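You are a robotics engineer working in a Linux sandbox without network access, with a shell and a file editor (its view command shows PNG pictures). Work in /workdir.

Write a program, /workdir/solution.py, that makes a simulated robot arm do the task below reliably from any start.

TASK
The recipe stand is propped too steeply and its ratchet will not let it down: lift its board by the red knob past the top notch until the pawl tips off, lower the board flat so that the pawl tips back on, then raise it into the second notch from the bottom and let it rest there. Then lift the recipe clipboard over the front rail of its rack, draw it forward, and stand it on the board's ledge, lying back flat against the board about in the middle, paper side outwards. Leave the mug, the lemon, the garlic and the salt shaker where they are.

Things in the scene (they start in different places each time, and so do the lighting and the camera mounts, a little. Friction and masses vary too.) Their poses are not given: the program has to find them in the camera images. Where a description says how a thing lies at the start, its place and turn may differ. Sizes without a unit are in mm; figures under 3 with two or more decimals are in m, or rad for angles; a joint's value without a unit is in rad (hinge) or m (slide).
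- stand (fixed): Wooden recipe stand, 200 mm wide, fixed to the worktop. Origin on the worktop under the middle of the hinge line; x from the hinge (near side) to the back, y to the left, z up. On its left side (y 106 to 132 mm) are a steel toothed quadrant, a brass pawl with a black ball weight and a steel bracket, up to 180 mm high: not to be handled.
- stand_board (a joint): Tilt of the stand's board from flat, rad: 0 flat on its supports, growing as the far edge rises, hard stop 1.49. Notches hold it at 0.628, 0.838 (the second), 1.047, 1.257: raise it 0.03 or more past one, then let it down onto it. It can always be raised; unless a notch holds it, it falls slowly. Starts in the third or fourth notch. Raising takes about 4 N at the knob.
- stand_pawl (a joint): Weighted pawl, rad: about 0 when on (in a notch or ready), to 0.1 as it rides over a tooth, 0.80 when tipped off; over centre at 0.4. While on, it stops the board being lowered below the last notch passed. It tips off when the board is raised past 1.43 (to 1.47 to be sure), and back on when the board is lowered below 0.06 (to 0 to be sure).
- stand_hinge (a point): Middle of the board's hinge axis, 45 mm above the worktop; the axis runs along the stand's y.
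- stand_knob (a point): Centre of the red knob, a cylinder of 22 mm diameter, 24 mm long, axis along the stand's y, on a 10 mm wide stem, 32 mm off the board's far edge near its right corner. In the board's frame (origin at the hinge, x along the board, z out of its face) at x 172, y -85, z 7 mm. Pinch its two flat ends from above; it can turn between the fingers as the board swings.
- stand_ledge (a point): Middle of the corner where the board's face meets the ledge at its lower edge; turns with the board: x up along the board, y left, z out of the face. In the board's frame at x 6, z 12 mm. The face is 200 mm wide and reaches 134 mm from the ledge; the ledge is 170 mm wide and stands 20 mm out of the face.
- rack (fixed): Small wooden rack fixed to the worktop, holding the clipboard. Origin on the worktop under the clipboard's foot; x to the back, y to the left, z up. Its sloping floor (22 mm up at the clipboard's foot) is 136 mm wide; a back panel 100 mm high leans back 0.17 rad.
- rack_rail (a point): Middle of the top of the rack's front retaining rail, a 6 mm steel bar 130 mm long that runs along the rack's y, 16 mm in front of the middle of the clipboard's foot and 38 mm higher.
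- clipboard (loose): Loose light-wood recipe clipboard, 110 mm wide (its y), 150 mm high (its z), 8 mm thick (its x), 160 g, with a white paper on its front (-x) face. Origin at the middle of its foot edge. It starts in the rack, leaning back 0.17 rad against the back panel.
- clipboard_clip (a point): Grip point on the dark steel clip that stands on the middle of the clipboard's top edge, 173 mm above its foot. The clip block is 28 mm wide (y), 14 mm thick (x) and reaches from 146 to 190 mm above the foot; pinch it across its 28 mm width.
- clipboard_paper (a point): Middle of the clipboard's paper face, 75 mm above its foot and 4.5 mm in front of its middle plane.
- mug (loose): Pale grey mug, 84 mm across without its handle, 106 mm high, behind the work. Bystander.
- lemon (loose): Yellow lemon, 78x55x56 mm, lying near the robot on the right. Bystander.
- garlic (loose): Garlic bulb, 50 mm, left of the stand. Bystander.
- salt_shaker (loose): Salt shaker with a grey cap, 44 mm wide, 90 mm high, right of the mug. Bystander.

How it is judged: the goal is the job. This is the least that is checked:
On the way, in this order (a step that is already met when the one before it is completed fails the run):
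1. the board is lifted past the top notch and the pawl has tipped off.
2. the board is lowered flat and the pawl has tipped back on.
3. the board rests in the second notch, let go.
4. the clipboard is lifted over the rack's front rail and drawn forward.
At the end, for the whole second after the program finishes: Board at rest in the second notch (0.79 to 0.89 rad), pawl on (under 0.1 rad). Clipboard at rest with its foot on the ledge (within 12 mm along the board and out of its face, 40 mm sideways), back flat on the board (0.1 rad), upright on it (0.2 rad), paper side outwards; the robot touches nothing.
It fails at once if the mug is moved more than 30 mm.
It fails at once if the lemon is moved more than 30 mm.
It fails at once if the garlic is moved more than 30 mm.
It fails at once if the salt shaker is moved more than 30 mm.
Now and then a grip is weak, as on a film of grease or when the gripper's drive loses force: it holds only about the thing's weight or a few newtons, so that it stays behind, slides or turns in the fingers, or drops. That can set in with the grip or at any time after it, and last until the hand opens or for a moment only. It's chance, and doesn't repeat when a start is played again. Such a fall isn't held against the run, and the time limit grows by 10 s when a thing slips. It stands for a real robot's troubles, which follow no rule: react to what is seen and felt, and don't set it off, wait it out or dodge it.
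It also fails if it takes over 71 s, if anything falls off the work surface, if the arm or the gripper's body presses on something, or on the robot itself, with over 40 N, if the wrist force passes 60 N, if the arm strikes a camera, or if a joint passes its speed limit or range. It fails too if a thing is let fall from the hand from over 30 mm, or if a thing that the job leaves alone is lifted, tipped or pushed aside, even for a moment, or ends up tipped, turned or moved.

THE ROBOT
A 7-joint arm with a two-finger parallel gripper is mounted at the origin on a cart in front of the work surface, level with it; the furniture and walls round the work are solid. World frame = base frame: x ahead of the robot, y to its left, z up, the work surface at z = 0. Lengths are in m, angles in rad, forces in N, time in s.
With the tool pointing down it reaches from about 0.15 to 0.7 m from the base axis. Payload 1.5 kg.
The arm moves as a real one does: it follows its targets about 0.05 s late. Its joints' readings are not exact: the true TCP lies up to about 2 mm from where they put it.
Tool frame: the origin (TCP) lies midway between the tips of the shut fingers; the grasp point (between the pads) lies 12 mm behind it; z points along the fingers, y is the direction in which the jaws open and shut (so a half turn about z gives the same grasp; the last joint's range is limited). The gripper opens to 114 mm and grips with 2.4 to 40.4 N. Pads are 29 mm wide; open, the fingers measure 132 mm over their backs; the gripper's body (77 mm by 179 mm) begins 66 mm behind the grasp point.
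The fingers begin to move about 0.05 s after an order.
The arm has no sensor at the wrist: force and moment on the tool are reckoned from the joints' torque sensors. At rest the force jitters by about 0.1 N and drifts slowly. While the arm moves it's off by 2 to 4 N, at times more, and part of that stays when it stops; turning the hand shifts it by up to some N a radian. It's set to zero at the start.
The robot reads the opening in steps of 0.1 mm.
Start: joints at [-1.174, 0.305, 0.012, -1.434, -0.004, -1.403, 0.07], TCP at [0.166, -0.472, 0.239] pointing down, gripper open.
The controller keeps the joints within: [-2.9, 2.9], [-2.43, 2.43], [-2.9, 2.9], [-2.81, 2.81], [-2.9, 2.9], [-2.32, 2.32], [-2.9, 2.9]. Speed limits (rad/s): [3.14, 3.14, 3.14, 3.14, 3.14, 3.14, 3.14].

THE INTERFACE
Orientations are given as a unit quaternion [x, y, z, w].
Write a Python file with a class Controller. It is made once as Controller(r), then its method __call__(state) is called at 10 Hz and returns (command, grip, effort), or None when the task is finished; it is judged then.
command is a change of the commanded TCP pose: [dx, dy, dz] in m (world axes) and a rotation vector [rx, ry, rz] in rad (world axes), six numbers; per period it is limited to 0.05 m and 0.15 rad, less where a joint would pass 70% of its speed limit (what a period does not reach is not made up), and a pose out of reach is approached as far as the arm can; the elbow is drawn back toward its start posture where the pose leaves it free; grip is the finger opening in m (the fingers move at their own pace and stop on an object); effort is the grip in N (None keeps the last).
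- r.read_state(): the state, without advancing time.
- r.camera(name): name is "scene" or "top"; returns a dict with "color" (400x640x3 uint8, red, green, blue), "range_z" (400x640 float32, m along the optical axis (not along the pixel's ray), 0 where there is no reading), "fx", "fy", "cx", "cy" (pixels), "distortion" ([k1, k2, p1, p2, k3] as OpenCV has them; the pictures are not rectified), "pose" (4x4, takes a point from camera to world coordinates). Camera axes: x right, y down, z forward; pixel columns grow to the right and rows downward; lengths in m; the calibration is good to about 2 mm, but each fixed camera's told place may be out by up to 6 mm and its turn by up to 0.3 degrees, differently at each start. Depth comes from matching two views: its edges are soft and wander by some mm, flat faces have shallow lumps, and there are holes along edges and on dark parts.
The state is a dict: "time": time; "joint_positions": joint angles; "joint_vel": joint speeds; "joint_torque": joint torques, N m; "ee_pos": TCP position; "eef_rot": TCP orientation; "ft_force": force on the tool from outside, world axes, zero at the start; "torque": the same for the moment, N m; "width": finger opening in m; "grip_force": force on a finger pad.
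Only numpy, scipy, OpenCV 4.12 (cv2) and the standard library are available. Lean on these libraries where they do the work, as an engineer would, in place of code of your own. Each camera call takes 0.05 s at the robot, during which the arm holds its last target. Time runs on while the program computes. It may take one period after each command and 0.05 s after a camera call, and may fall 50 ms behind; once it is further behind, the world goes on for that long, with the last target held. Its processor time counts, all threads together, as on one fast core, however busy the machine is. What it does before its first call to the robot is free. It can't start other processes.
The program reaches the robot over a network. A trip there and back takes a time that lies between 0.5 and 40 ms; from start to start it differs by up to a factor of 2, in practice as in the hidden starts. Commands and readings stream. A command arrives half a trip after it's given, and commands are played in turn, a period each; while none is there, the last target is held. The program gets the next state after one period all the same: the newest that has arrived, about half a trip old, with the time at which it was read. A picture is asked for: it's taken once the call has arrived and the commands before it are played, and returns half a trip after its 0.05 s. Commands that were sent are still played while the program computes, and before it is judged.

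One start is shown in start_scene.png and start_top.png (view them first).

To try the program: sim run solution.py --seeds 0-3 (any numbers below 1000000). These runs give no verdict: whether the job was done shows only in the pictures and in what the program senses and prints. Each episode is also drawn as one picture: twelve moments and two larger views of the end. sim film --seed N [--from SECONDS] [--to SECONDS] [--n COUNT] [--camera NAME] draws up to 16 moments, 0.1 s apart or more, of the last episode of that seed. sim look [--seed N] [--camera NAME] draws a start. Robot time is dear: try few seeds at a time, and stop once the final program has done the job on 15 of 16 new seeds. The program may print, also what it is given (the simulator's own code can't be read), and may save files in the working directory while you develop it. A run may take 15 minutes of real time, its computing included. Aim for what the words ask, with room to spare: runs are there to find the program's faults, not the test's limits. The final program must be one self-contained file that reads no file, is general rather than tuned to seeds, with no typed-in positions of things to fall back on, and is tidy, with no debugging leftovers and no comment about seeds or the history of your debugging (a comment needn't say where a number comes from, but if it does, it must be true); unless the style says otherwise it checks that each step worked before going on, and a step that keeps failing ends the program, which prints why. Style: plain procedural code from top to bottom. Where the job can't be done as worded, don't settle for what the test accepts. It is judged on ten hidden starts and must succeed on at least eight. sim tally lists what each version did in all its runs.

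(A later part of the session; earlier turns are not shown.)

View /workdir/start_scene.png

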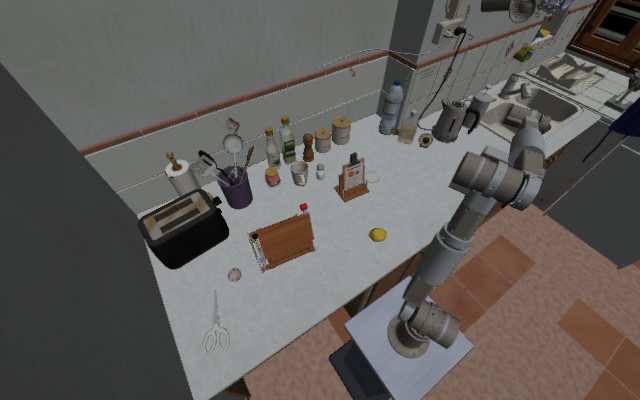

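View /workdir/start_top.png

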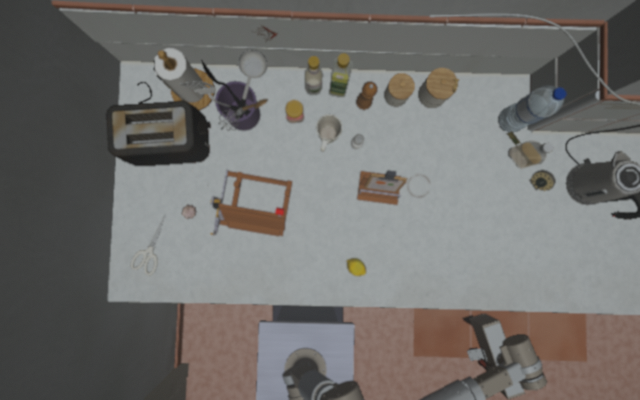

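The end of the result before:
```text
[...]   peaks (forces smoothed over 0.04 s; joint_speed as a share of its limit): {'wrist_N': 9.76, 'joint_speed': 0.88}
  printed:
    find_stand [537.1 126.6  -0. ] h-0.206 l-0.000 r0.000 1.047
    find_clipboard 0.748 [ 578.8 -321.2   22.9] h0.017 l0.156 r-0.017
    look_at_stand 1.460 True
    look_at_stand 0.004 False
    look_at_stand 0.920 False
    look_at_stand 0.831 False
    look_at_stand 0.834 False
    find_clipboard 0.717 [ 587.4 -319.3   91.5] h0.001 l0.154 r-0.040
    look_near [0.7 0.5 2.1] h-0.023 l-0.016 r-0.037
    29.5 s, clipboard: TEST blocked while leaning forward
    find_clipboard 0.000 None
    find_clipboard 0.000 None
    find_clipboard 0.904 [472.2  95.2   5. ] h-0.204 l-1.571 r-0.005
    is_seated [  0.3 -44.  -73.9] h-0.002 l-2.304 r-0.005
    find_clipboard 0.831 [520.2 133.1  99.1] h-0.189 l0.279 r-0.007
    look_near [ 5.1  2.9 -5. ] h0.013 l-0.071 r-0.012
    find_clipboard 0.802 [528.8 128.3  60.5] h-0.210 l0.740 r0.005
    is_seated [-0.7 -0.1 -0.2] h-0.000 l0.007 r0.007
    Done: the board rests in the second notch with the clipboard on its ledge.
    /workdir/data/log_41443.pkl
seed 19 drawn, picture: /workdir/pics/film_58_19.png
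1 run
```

```bash
cd /workdir; sed -n '1,65p' solution.py; sed -n '/moving the arm/,/moving the clipboard/p' solution.py; sed -n '/^def seat(/,$p' solution.py; wc -l solution.py; awk 'length>115' solution.py; for n in $(grep -oP '^(def \K\w+|[A-Z_]+(?= =))' solution.py); do [ $(grep -cw $n solution.py) -lt 2 ] && echo unused $n; done
```

```text
"""Reset the recipe stand to its second notch and stand the clipboard on its ledge."""
from itertools import product
from types import SimpleNamespace

import cv2
import numpy as np
from scipy.ndimage import gaussian_filter1d
from scipy.spatial import cKDTree
from scipy.spatial.distance import cdist
from scipy.spatial.transform import Rotation, Slerp

cv2.setNumThreads(1)
X, Y, Z = np.eye(3)

# The stand. Points are in the board's frame.
HINGE_HEIGHT = 0.045
KNOB = np.array([0.172, -0.085, 0.007])
KNOB_LENGTH = 0.024
LEDGE = np.array([0.006, 0.0, 0.012])
NOTCHES = np.array([0.628, 0.838, 1.047, 1.257])
GOAL_NOTCH = NOTCHES[1]
PAWL_OFF_ANGLE = 1.485  # of the hand; the board stays about 0.02 behind it

# The pawl's ball in the stand's frame, as measured in the cameras' pictures.
BALL_ON = np.array([0.033, 0.110, 0.161])
BALL_OFF = np.array([0.060, 0.110, 0.159])

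# The clipboard and its rack. Points are in the clipboard's frame.
CLIP = np.array([0.0, 0.0, 0.173])
CLIP_WIDTH = 0.028
PAPER = np.array([-0.0045, 0.0, 0.075])
RACK_LEAN = 0.17
RACK_FLOOR = 0.022
RAIL_TOP = 0.060
SETTING_LEAN = 0.35
SEATED_LEAN = np.pi / 2 - GOAL_NOTCH

# The hand. Points are in the tool's frame.
GRASP = np.array([0.0, 0.0, -0.012])
PIVOT = np.array([0.0, 0.0, -0.008])  # where a lightly pinched clip turns
PAD_WIDTH = 0.029
OPENING, NARROW_OPENING = 0.06, 0.048
KNOB_EFFORT = 22.0
CLIP_EFFORT = 40.0
PIVOT_EFFORT = 5.0      # holds the clipboard but lets it turn between the fingers
CLIP_TILT = 0.62        # of the hand against the clipboard, so that it ends nearly upright at the stand
TRAVEL_HEIGHT = 0.26    # fingertips clear of the knob and the clip

# The arm, as fitted to its joint and tool readings.
SHOULDER = np.array([0.0, 0.0, 0.2])
WRIST = np.array([0.0, 0.0, -0.3])
WRIST_REACH = 0.78

# Scores of the clipboard's templates; the less is known of its place, the more is asked.
WEAK_MATCH, FAIR_MATCH, GOOD_MATCH = 0.42, 0.5, 0.58
FRONT, BACK = True, False

ATTEMPTS = 4


class GiveUp(Exception):
    """The job cannot go on."""


class Retry(Exception):
# ---------------------------------------------------------------- moving the arm
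# These are generators: each yield is one period's command.

def read_pose(arm):
    return frame(arm.state["ee_pos"], Rotation.from_quat(arm.state["eef_rot"]))


def read_force(arm):
    return arm.state["ft_force"] - arm.force_zero


def in_reach(pose):
    return np.linalg.norm(to_world(pose, WRIST) - SHOULDER) < WRIST_REACH


def give_way(force, slack):
    """One period's shift that yields to the part of a force beyond the slack."""
    size = np.linalg.norm(force)
    return force * min(0.0001 * max(size - slack, 0.0), 0.002) / max(size, 1e-6)


def step(arm, pose):
    command = np.r_[pose.pos - arm.target.pos, (pose.rot * arm.target.rot.inv()).as_rotvec()]
    arm.target = pose
    yield command, arm.grip, arm.effort
    if arm.held_width and arm.state["width"] < arm.held_width - 0.005:
        raise Retry("it slipped out of the fingers")


def wait(arm, periods):
    for _ in range(periods):
        yield from step(arm, arm.target)


def eased(duration):
    """Shares of a way, one a period, that start and end gently."""
    periods = int(10 * duration) + 3
    return (1 - np.cos(np.linspace(0, np.pi, periods + 1)[1:])) / 2


def move(arm, poses, speed=0.25, soft=False):
    """Go through the poses at a mean speed; a soft move yields to what it touches."""
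    poses = [arm.target, *poses]
    legs = [relative(a, b) for a, b in zip(poses, poses[1:])]
    times = np.cumsum([0.0] + [max(np.linalg.norm(leg.pos) / speed, leg.rot.magnitude() / 0.8, 1e-3)
                               for leg in legs])
    turning = Slerp(times, Rotation.concatenate([pose.rot for pose in poses]))
    moments = times[-1] * np.r_[0.0, eased(times[-1]), 1.0]
    places = [np.interp(moments, times, axis) for axis in np.transpose([pose.pos for pose in poses])]
    places = gaussian_filter1d(places, 1.0, mode="nearest", radius=1).T
    yielded = np.zeros(3)
    force_limit = 15.0 + np.linalg.norm(read_force(arm))
    for place, rot in zip(places, turning(moments)):
        if soft:
            yielded += give_way(read_force(arm), 3.0)
        if np.linalg.norm(read_force(arm)) > force_limit:
            yield from step(arm, read_pose(arm))
            raise Retry("the hand met something on its way")
        yield from step(arm, frame(place + yielded, rot))


def arrive(arm):
    """Come to rest in free space, make up what the arm fell short by and zero the force."""
    yield from wait(arm, 2)
    forces = []
    for _ in range(7):
        yield from wait(arm, 1)
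        forces.append(arm.state["ft_force"])
        error = relative(arm.target, read_pose(arm))
        if len(forces) >= 3 and np.linalg.norm(error.pos) < 0.003 and error.rot.magnitude() < 0.02:
            break
    else:
        goal, arm.target = arm.target, read_pose(arm)
        yield from move(arm, [goal], 0.1)
        yield from wait(arm, 2)
        if np.linalg.norm(read_pose(arm).pos - goal.pos) > 0.015:
            raise GiveUp("the arm cannot reach where it has to go")
    arm.force_zero = np.mean(forces[-3:], axis=0)


def travel(arm, pose):
    """Take the empty hand over everything to a pose."""
    via = [at_height(f, max(f.pos[2], TRAVEL_HEIGHT)) for f in (arm.target, pose)]
    yield from move(arm, [*via, pose])
    yield from arrive(arm)


def relax(arm, periods):
    """Ease off what the hand presses on."""
    for _ in range(periods):
        yield from step(arm, shifted(arm.target, give_way(read_force(arm), 2.0)))


def pinch(arm, pose, width, effort, speed=0.08):
    """Move in to a pose and close the fingers on a thing of the given width."""
    yield from move(arm, [pose], speed, soft=True)
    arm.grip, arm.effort = 0.0, min(effort, 10.0)
    yield from wait(arm, 5)
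    arm.effort = effort
    yield from relax(arm, 3)
    if abs(arm.state["width"] - width) > 0.004:
        raise Retry(f"the fingers closed to {1000 * arm.state['width']:.0f} mm")
    arm.held_width = width


def backed_off(pose, distance=0.06):
    return frame(to_world(pose, -distance * Z), pose.rot)


def let_go(arm):
    """Open the hand and draw it back, tilted at least a little forward to spare the arm's reach."""
    arm.held_width = None
    yield from relax(arm, 4)
    arm.grip, arm.effort = OPENING, KNOB_EFFORT
    yield from wait(arm, 5)
    tilt = np.arcsin(arm.target.rot.apply(X)[2])
    righted = frame(arm.target.pos, arm.target.rot * yaw_pitch(0.0, max(0.05 - tilt, 0.0)))
    yield from move(arm, [backed_off(righted)], 0.15)


# ---------------------------------------------------------------- setting the board

def swing(arm, stand, start, end, rate=0.5, stop_force=14.0):
    """Carry the held knob round the hinge, yielding across the arc, until the end or a stop."""
    angle = start
    for share in eased(abs(end - start) / rate):
        tangent = np.sign(end - start) * board_frame(stand, angle).rot.apply(Z)
        force = read_force(arm)
        if force @ tangent < -stop_force:
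            yield from step(arm, frame(read_pose(arm).pos, arm.target.rot))
            break
        previous, angle = angle, start + share * (end - start)
        shift = knob_position(stand, angle) - knob_position(stand, previous)
        yield from step(arm, shifted(arm.target, shift + give_way(force - (force @ tangent) * tangent, 3.5)))
    yield from wait(arm, 2)


def tip_pawl(r, arm, cameras, stand, angle, off):
    """Swing the board to the end of its travel that tips the pawl off, or on. Returns its tilt."""
    end = PAWL_OFF_ANGLE if off else 0.0
    yield from swing(arm, stand, angle, end)
    for tolerance in (0.035, 0.05, 0.06):
        angle, pawl_off = look_at_stand(r, cameras, stand)
        if pawl_off == off and abs(angle - end) < tolerance:
            return max(angle, end)
        yield from swing(arm, stand, angle, end, 0.2)
    raise Retry("the pawl did not tip " + ("off" if off else "back on"))


def work_ratchet(r, arm, cameras, stand, angle, pawl_off):
    """Take the knob and do what remains of: lift, lower flat, raise into the notch."""
    grasp = frame_through(GRASP, knob_position(stand, angle), hand_rot(stand.rot, 0.15))
    yield from travel(arm, backed_off(grasp))
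    yield from pinch(arm, grasp, KNOB_LENGTH, KNOB_EFFORT)
    if angle > GOAL_NOTCH + 0.1 and not pawl_off:
        angle = yield from tip_pawl(r, arm, cameras, stand, angle, off=True)
        pawl_off = True
    if pawl_off:
        angle = yield from tip_pawl(r, arm, cameras, stand, angle, off=False)
    for _ in range(2):
        yield from swing(arm, stand, angle, GOAL_NOTCH + 0.12)
        angle, _ = look_at_stand(r, cameras, stand)
        if angle > GOAL_NOTCH + 0.05:
            yield from swing(arm, stand, angle, GOAL_NOTCH + 0.005, 0.12, 6.0)
            return
    raise Retry("the board did not rise past the second notch")


def resting_board(r, arm, cameras, stand):
    """(tilt, whether the pawl is off) once the free board lies flat or in a notch."""
    rests = np.r_[0.0, NOTCHES]
    angle, _ = look_at_stand(r, cameras, stand)
    for _ in range(15):
        yield from wait(arm, 3)
        previous = angle
        angle, pawl_off = look_at_stand(r, cameras, stand)
        rest = rests[np.argmin(np.abs(rests - angle))]
        if abs(angle - previous) < 0.015 and abs(angle - rest) < 0.05:
            return rest, pawl_off
    raise GiveUp("the board does not come to rest")


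def set_board(r, arm, cameras, stand, angle):
    pawl_off = False
    for _ in range(ATTEMPTS):
        try:
            yield from work_ratchet(r, arm, cameras, stand, angle, pawl_off)
        except Retry as trouble:
            print(f"{arm.state['time']:.1f} s, knob: {trouble}")
        yield from let_go(arm)
        angle, pawl_off = yield from resting_board(r, arm, cameras, stand)
        if angle == GOAL_NOTCH and not pawl_off:
            return
    raise GiveUp("the board could not be set in the second notch")


# ---------------------------------------------------------------- moving the clipboard
def seat(r, arm, cameras, stand, hold):
    """Lower the held clipboard's foot onto the ledge and lean it back against the board."""
    hover = over_ledge(stand)
    yield from carry(arm, hold, [hover], 0.12)
    yield from arrive(arm)
    seen = look_near(r, cameras[0], hover)
    if seen:
        hold = relative(seen, arm.target)
    seated = on_ledge(stand, 0.001, 0.002, SEATED_LEAN)
    leaning = [on_ledge(stand, 0.006, 0.006, tilt) for tilt in np.linspace(SETTING_LEAN, SEATED_LEAN, 6)]
    yield from carry(arm, hold, leaning[:1], 0.05, soft=True)
    turned = seen and lean(seen.rot) < SETTING_LEAN - 0.06
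    if turned and not in_reach(compose(seated, hold)):
        yield from tip_on_foot(arm, leaning[0], seated)
    else:
        yield from carry(arm, hold, leaning[1:], 0.07, soft=True)
        yield from carry(arm, hold, [seated], 0.02, soft=True)


def fetch_and_seat(r, arm, cameras, stand, rack, clipboard, views):
    """One try at bringing the clipboard from where it is seen onto the ledge."""
    racked = is_in_rack(rack, clipboard)
    if racked and as_racked(clipboard):
        clipboard = as_racked(clipboard)
        grasp = frame_through(GRASP, to_world(clipboard, CLIP), hand_rot(clipboard.rot, CLIP_TILT))
        yield from travel(arm, backed_off(grasp))
        yield from pinch(arm, grasp, CLIP_WIDTH, CLIP_EFFORT)
    else:
        clipboard = yield from stand_up(arm, clipboard, views)
    hold = relative(clipboard, arm.target)
    if racked:
        yield from take_from_rack(r, arm, cameras, stand, rack, clipboard, hold)
    else:
        ends = clipboard, over_ledge(stand)
        yield from carry(arm, hold, [at_height(f, 0.21) for f in ends], 0.18)
    yield from seat(r, arm, cameras, stand, hold)


def set_down(arm):
    """Lower a clipboard that is still in the fingers until something bears it."""
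    arm.held_width = None
    for _ in range(100):
        if abs(arm.state["width"] - CLIP_WIDTH) > 0.004 or read_force(arm)[2] > 4.0:
            return
        yield from step(arm, shifted(arm.target, -0.003 * Z))


def find_again(r, arm, cameras, stand):
    """(frame, views) of the released clipboard; the arm leaves the view if it has to."""
    board = board_frame(stand, GOAL_NOTCH)
    yield from move(arm, [at_height(arm.target, max(arm.target.pos[2], TRAVEL_HEIGHT))])
    views = [take_view(r, camera, 3) for camera in cameras]
    clipboard = search_worktop(views, board)
    if clipboard is None:
        aside = yaw_pitch(max(np.arctan2(arm.target.pos[1], arm.target.pos[0]) - 0.9, -1.4))
        yield from travel(arm, frame(aside.apply([0.45, 0.0, 0.3]), hand_rot(aside, 0.0)))
        views = [take_view(r, camera, 3) for camera in cameras]
        clipboard = search_worktop(views, board)
    if clipboard is None:
        raise GiveUp("the clipboard was lost from sight")
    return clipboard, views


def place_clipboard(r, arm, cameras, stand, clipboard, views):
    rack = frame([*clipboard.pos[:2], 0.0], yaw_pitch(heading(clipboard.rot)))
    for _ in range(ATTEMPTS):
        try:
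            yield from fetch_and_seat(r, arm, cameras, stand, rack, clipboard, views)
        except Retry as trouble:
            print(f"{arm.state['time']:.1f} s, clipboard: {trouble}")
            yield from set_down(arm)
        yield from let_go(arm)
        clipboard, views = yield from find_again(r, arm, cameras, stand)
        if is_seated(stand, clipboard):
            return
    raise GiveUp("the clipboard could not be stood on the ledge")


# ---------------------------------------------------------------- the job

def job(r, arm):
    cameras = [calibrate(r, "scene"), calibrate(r, "top")]
    for _ in range(ATTEMPTS):
        views = [take_view(r, camera, 3) for camera in cameras]
        found, clipboard = find_stand(views), find_in_rack(views[0])
        if found and clipboard:
            break
    else:
        raise GiveUp("the clipboard was not found" if found else "the stand was not found")
    stand, notch = found
    arm.state = r.read_state()
    arm.target = read_pose(arm)
    yield from set_board(r, arm, cameras, stand, notch)
    yield from place_clipboard(r, arm, cameras, stand, clipboard, views)
    print("Done: the board rests in the second notch with the clipboard on its ledge.")


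class Controller:
    def __init__(self, r):
        self.arm = SimpleNamespace(state=None, target=None, grip=OPENING, effort=KNOB_EFFORT,
                                   held_width=None, force_zero=np.zeros(3))
        self.steps = job(r, self.arm)

    def __call__(self, state):
        self.arm.state = state
        try:
            return next(self.steps, None)
        except (GiveUp, Retry) as reason:
            print(f"Stopped at {state['time']:.1f} s: {reason}")
            return None
857 solution.py
```

```bash
cd /workdir; sed -i 's/# of the hand; the board stays about 0.02 behind it/# as commanded; the board stays a little behind it/' solution.py; sim run solution.py --seeds 1000-1005
```

```text
seed 1000: ran (39.21 s, 0.47 s of it while the program computed)
  peaks (forces smoothed over 0.04 s; joint_speed as a share of its limit): {'wrist_N': 8.76, 'joint_speed': 0.45}
  printed:
    Done: the board rests in the second notch with the clipboard on its ledge.
seed 1001: ran (39.21 s, 0.46 s of it while the program computed)
  peaks (forces smoothed over 0.04 s; joint_speed as a share of its limit): {'wrist_N': 8.04, 'joint_speed': 0.23}
  printed:
    Done: the board rests in the second notch with the clipboard on its ledge.
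seed 1002: ran (37.43 s, 0.48 s of it while the program computed)
  peaks (forces smoothed over 0.04 s; joint_speed as a share of its limit): {'wrist_N': 8.82, 'joint_speed': 0.3}
  printed:
    Done: the board rests in the second notch with the clipboard on its ledge.
seed 1003: ran (37.98 s, 0.48 s of it while the program computed)
  peaks (forces smoothed over 0.04 s; joint_speed as a share of its limit): {'wrist_N': 8.87, 'joint_speed': 0.32}
  printed:
    Done: the board rests in the second notch with the clipboard on its ledge.
seed 1004: ran (37.63 s, 0.48 s of it while the program computed)
  peaks (forces smoothed over 0.04 s; joint_speed as a share of its limit): {'wrist_N': 8.74, 'joint_speed': 0.37}
  printed:
    Done: the board rests in the second notch with the clipboard on its ledge.
seed 1005: ran (37.16 s, 0.46 s of it while the program computed)
  peaks (forces smoothed over 0.04 s; joint_speed as a share of its limit): {'wrist_N': 9.05, 'joint_speed': 0.26}
  printed:
    Done: the board rests in the second notch with the clipboard on its ledge.
seed 1000 drawn, picture: /workdir/pics/film_64_1000.png
seed 1001 drawn, picture: /workdir/pics/film_64_1001.png
seed 1002 drawn, picture: /workdir/pics/film_64_1002.png
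seed 1003 drawn, picture: /workdir/pics/film_64_1003.png
seed 1004 drawn, picture: /workdir/pics/film_64_1004.png
seed 1005 drawn, picture: /workdir/pics/film_64_1005.png
6 run
```

```bash
cd /workdir; sim run solution.py --seeds 1006-1010 | grep -v drawn; sim film --seed 1003 --from 22 --to 36 --n 16
```

```text
seed 1006: ran (43.67 s, 0.72 s of it while the program computed)
  peaks (forces smoothed over 0.04 s; joint_speed as a share of its limit): {'wrist_N': 9.01, 'joint_speed': 0.34}
  printed:
    23.6 s, clipboard: it slipped out of the fingers
    Done: the board rests in the second notch with the clipboard on its ledge.
seed 1007: ran (36.25 s, 0.51 s of it while the program computed)
  peaks (forces smoothed over 0.04 s; joint_speed as a share of its limit): {'wrist_N': 9.36, 'joint_speed': 0.33}
  printed:
    Done: the board rests in the second notch with the clipboard on its ledge.
seed 1008: ran (40.93 s, 0.52 s of it while the program computed)
  peaks (forces smoothed over 0.04 s; joint_speed as a share of its limit): {'wrist_N': 9.71, 'joint_speed': 0.31}
  printed:
    Done: the board rests in the second notch with the clipboard on its ledge.
seed 1009: ran (37.52 s, 0.52 s of it while the program computed)
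  peaks (forces smoothed over 0.04 s; joint_speed as a share of its limit): {'wrist_N': 9.69, 'joint_speed': 0.31}
  printed:
    Done: the board rests in the second notch with the clipboard on its ledge.
seed 1010: ran (36.83 s, 0.47 s of it while the program computed)
  peaks (forces smoothed over 0.04 s; joint_speed as a share of its limit): {'wrist_N': 8.49, 'joint_speed': 0.47}
  printed:
    Done: the board rests in the second notch with the clipboard on its ledge.
5 run
picture: /workdir/pics/part_0_1003.png
```

View /workdir/pics/part_0_1003.png

```bash
cd /workdir; sim run solution.py --seeds 1011-1015 | grep -v drawn; python3 - <<'E'
import cv2,glob,numpy as np
ims=[]
for s in range(1000,1016):
    im=cv2.imread(sorted(glob.glob(f'pics/film_*_{s}.png'))[-1])
    a=cv2.resize(im[0:225,0:300],(600,450),interpolation=cv2.INTER_CUBIC)[150:350,160:410]; b=im[675:,600:][150:350,160:410]
    t=np.hstack([a,b]); cv2.putText(t,str(s),(3,190),0,.6,(0,0,255),2); ims.append(t)
cv2.imwrite('pics/ends.png',np.vstack([np.hstack(ims[i:i+4]) for i in range(0,16,4)]))
E
sim tally | tail -30
```

View /workdir/pics/ends.png

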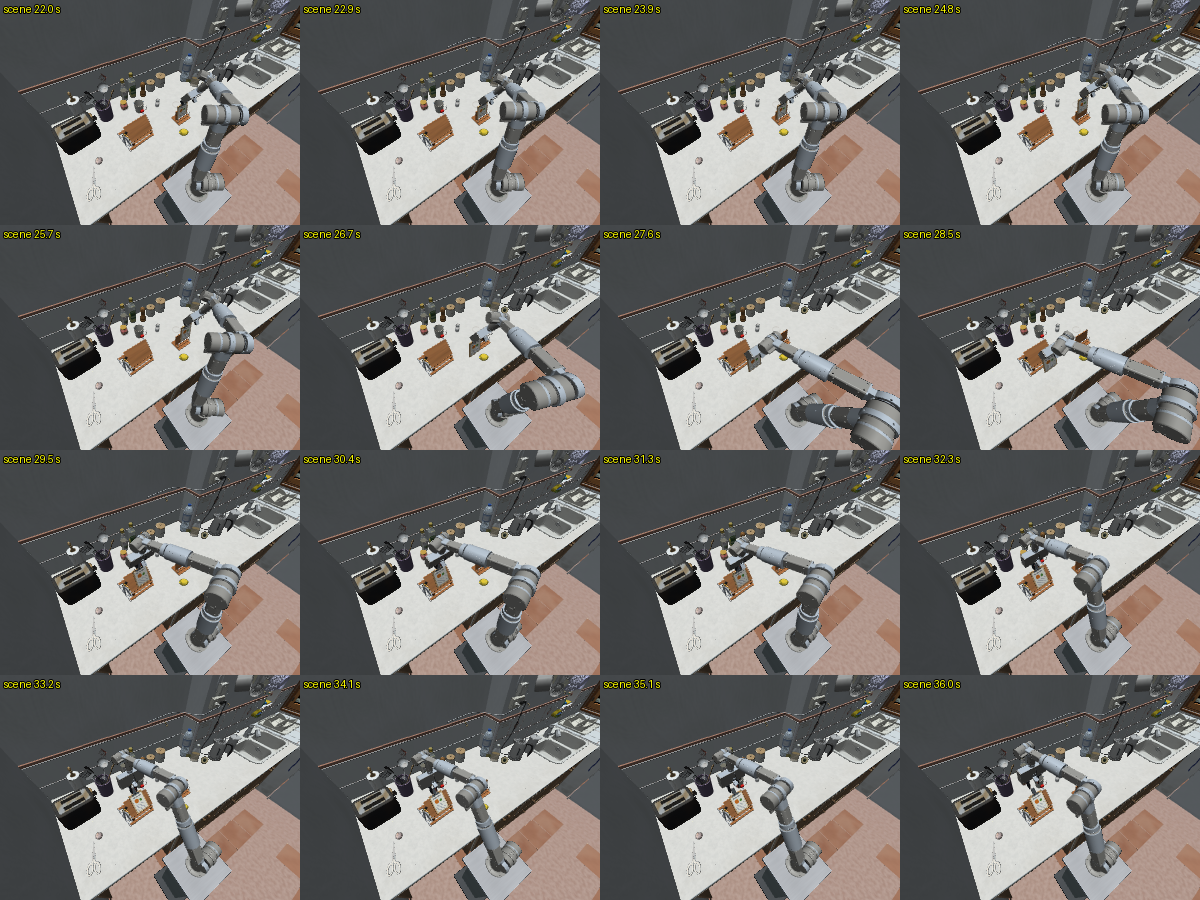

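```text
seed 1011: ran (36.72 s, 0.49 s of it while the program computed)
  peaks (forces smoothed over 0.04 s; joint_speed as a share of its limit): {'wrist_N': 7.18, 'joint_speed': 0.71}
  printed:
    Done: the board rests in the second notch with the clipboard on its ledge.
seed 1012: ran (36.53 s, 0.47 s of it while the program computed)
  peaks (forces smoothed over 0.04 s; joint_speed as a share of its limit): {'wrist_N': 8.41, 'joint_speed': 0.41}
  printed:
    Done: the board rests in the second notch with the clipboard on its ledge.
seed 1013: ran (37.28 s, 0.48 s of it while the program computed)
  peaks (forces smoothed over 0.04 s; joint_speed as a share of its limit): {'wrist_N': 7.23, 'joint_speed': 0.59}
  printed:
    Done: the board rests in the second notch with the clipboard on its ledge.
seed 1014: ran (38.18 s, 0.47 s of it while the program computed)
  peaks (forces smoothed over 0.04 s; joint_speed as a share of its limit): {'wrist_N': 9.09, 'joint_speed': 0.26}
  printed:
    Done: the board rests in the second notch with the clipboard on its ledge.
seed 1015: ran (35.59 s, 0.47 s of it while the program computed)
  peaks (forces smoothed over 0.04 s; joint_speed as a share of its limit): {'wrist_N': 8.25, 'joint_speed': 0.46}
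  printed:
    Done: the board rests in the second notch with the clipboard on its ledge.
5 run
versions 1-8: 47 runs
version 9, inj_b.py: 1 runs, on seeds 14; peak wrist force 9 N, highest fall 0 mm, largest shift of a thing to be left alone 0 mm
version 10, inj_c.py: 1 runs, on seeds 20; peak wrist force 11 N, highest fall 0 mm, largest shift of a thing to be left alone 0 mm
version 11, inj_d.py: 1 runs, on seeds 25; peak wrist force 47 N, highest fall 51 mm, largest shift of a thing to be left alone 0 mm
version 12, inj_e.py: 1 runs, on seeds 13; peak wrist force 48 N, highest fall 60 mm, largest shift of a thing to be left alone 0 mm
version 13, inj_e.py: 1 runs, on seeds 13; peak wrist force 9 N, highest fall 59 mm, largest shift of a thing to be left alone 0 mm
version 14, inj_d.py: 1 runs, on seeds 22; peak wrist force 9 N, highest fall 59 mm, largest shift of a thing to be left alone 0 mm
version 15, inj_c.py: 1 runs, on seeds 8; peak wrist force 9 N, highest fall 0 mm, largest shift of a thing to be left alone 0 mm
version 16, inj_f.py: 1 runs, on seeds 28; peak wrist force 11 N, highest fall 0 mm, largest shift of a thing to be left alone 0 mm
version 17, inj_g.py: 1 runs, on seeds 19; peak wrist force 12 N, highest fall 1 mm, largest shift of a thing to be left alone 0 mm
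version 18, inj_h.py: 1 runs, on seeds 16; peak wrist force 6 N, highest fall 0 mm, largest shift of a thing to be left alone 0 mm
version 19, inj_i.py: 1 runs, on seeds 19; peak wrist force 10 N, highest fall 1 mm, largest shift of a thing to be left alone 0 mm
version 20, solution.py as it stands: 16 runs, on seeds 1000-1015; peak wrist force 10 N, highest fall 0 mm, largest shift of a thing to be left alone 0 mm
```

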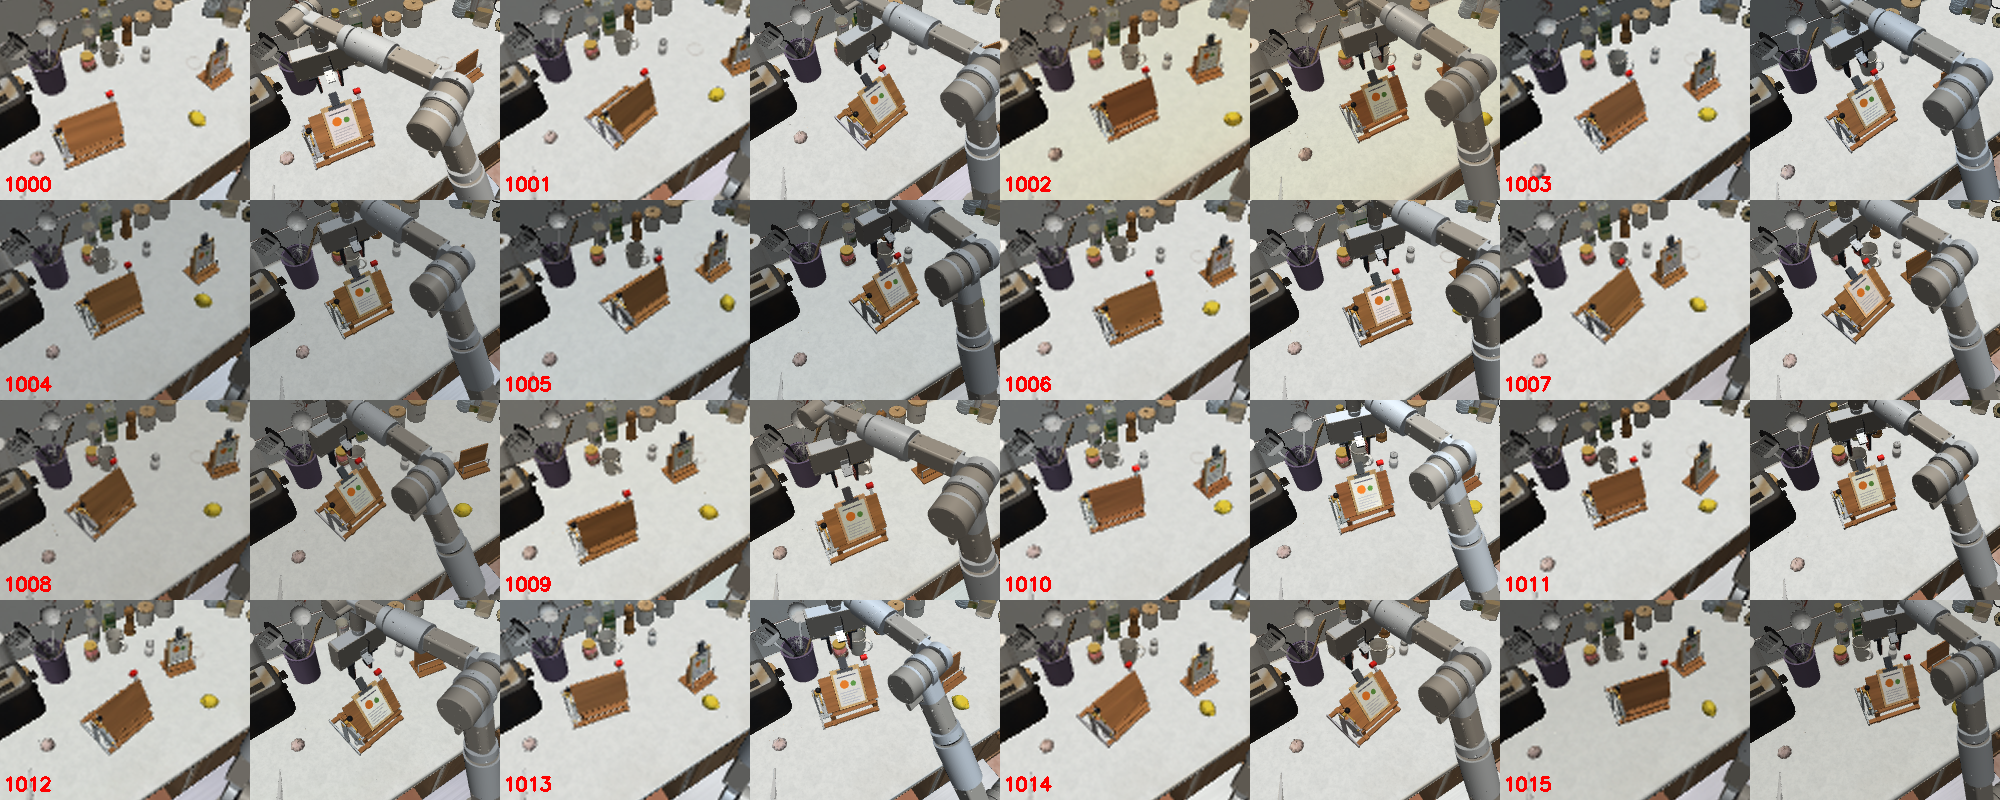

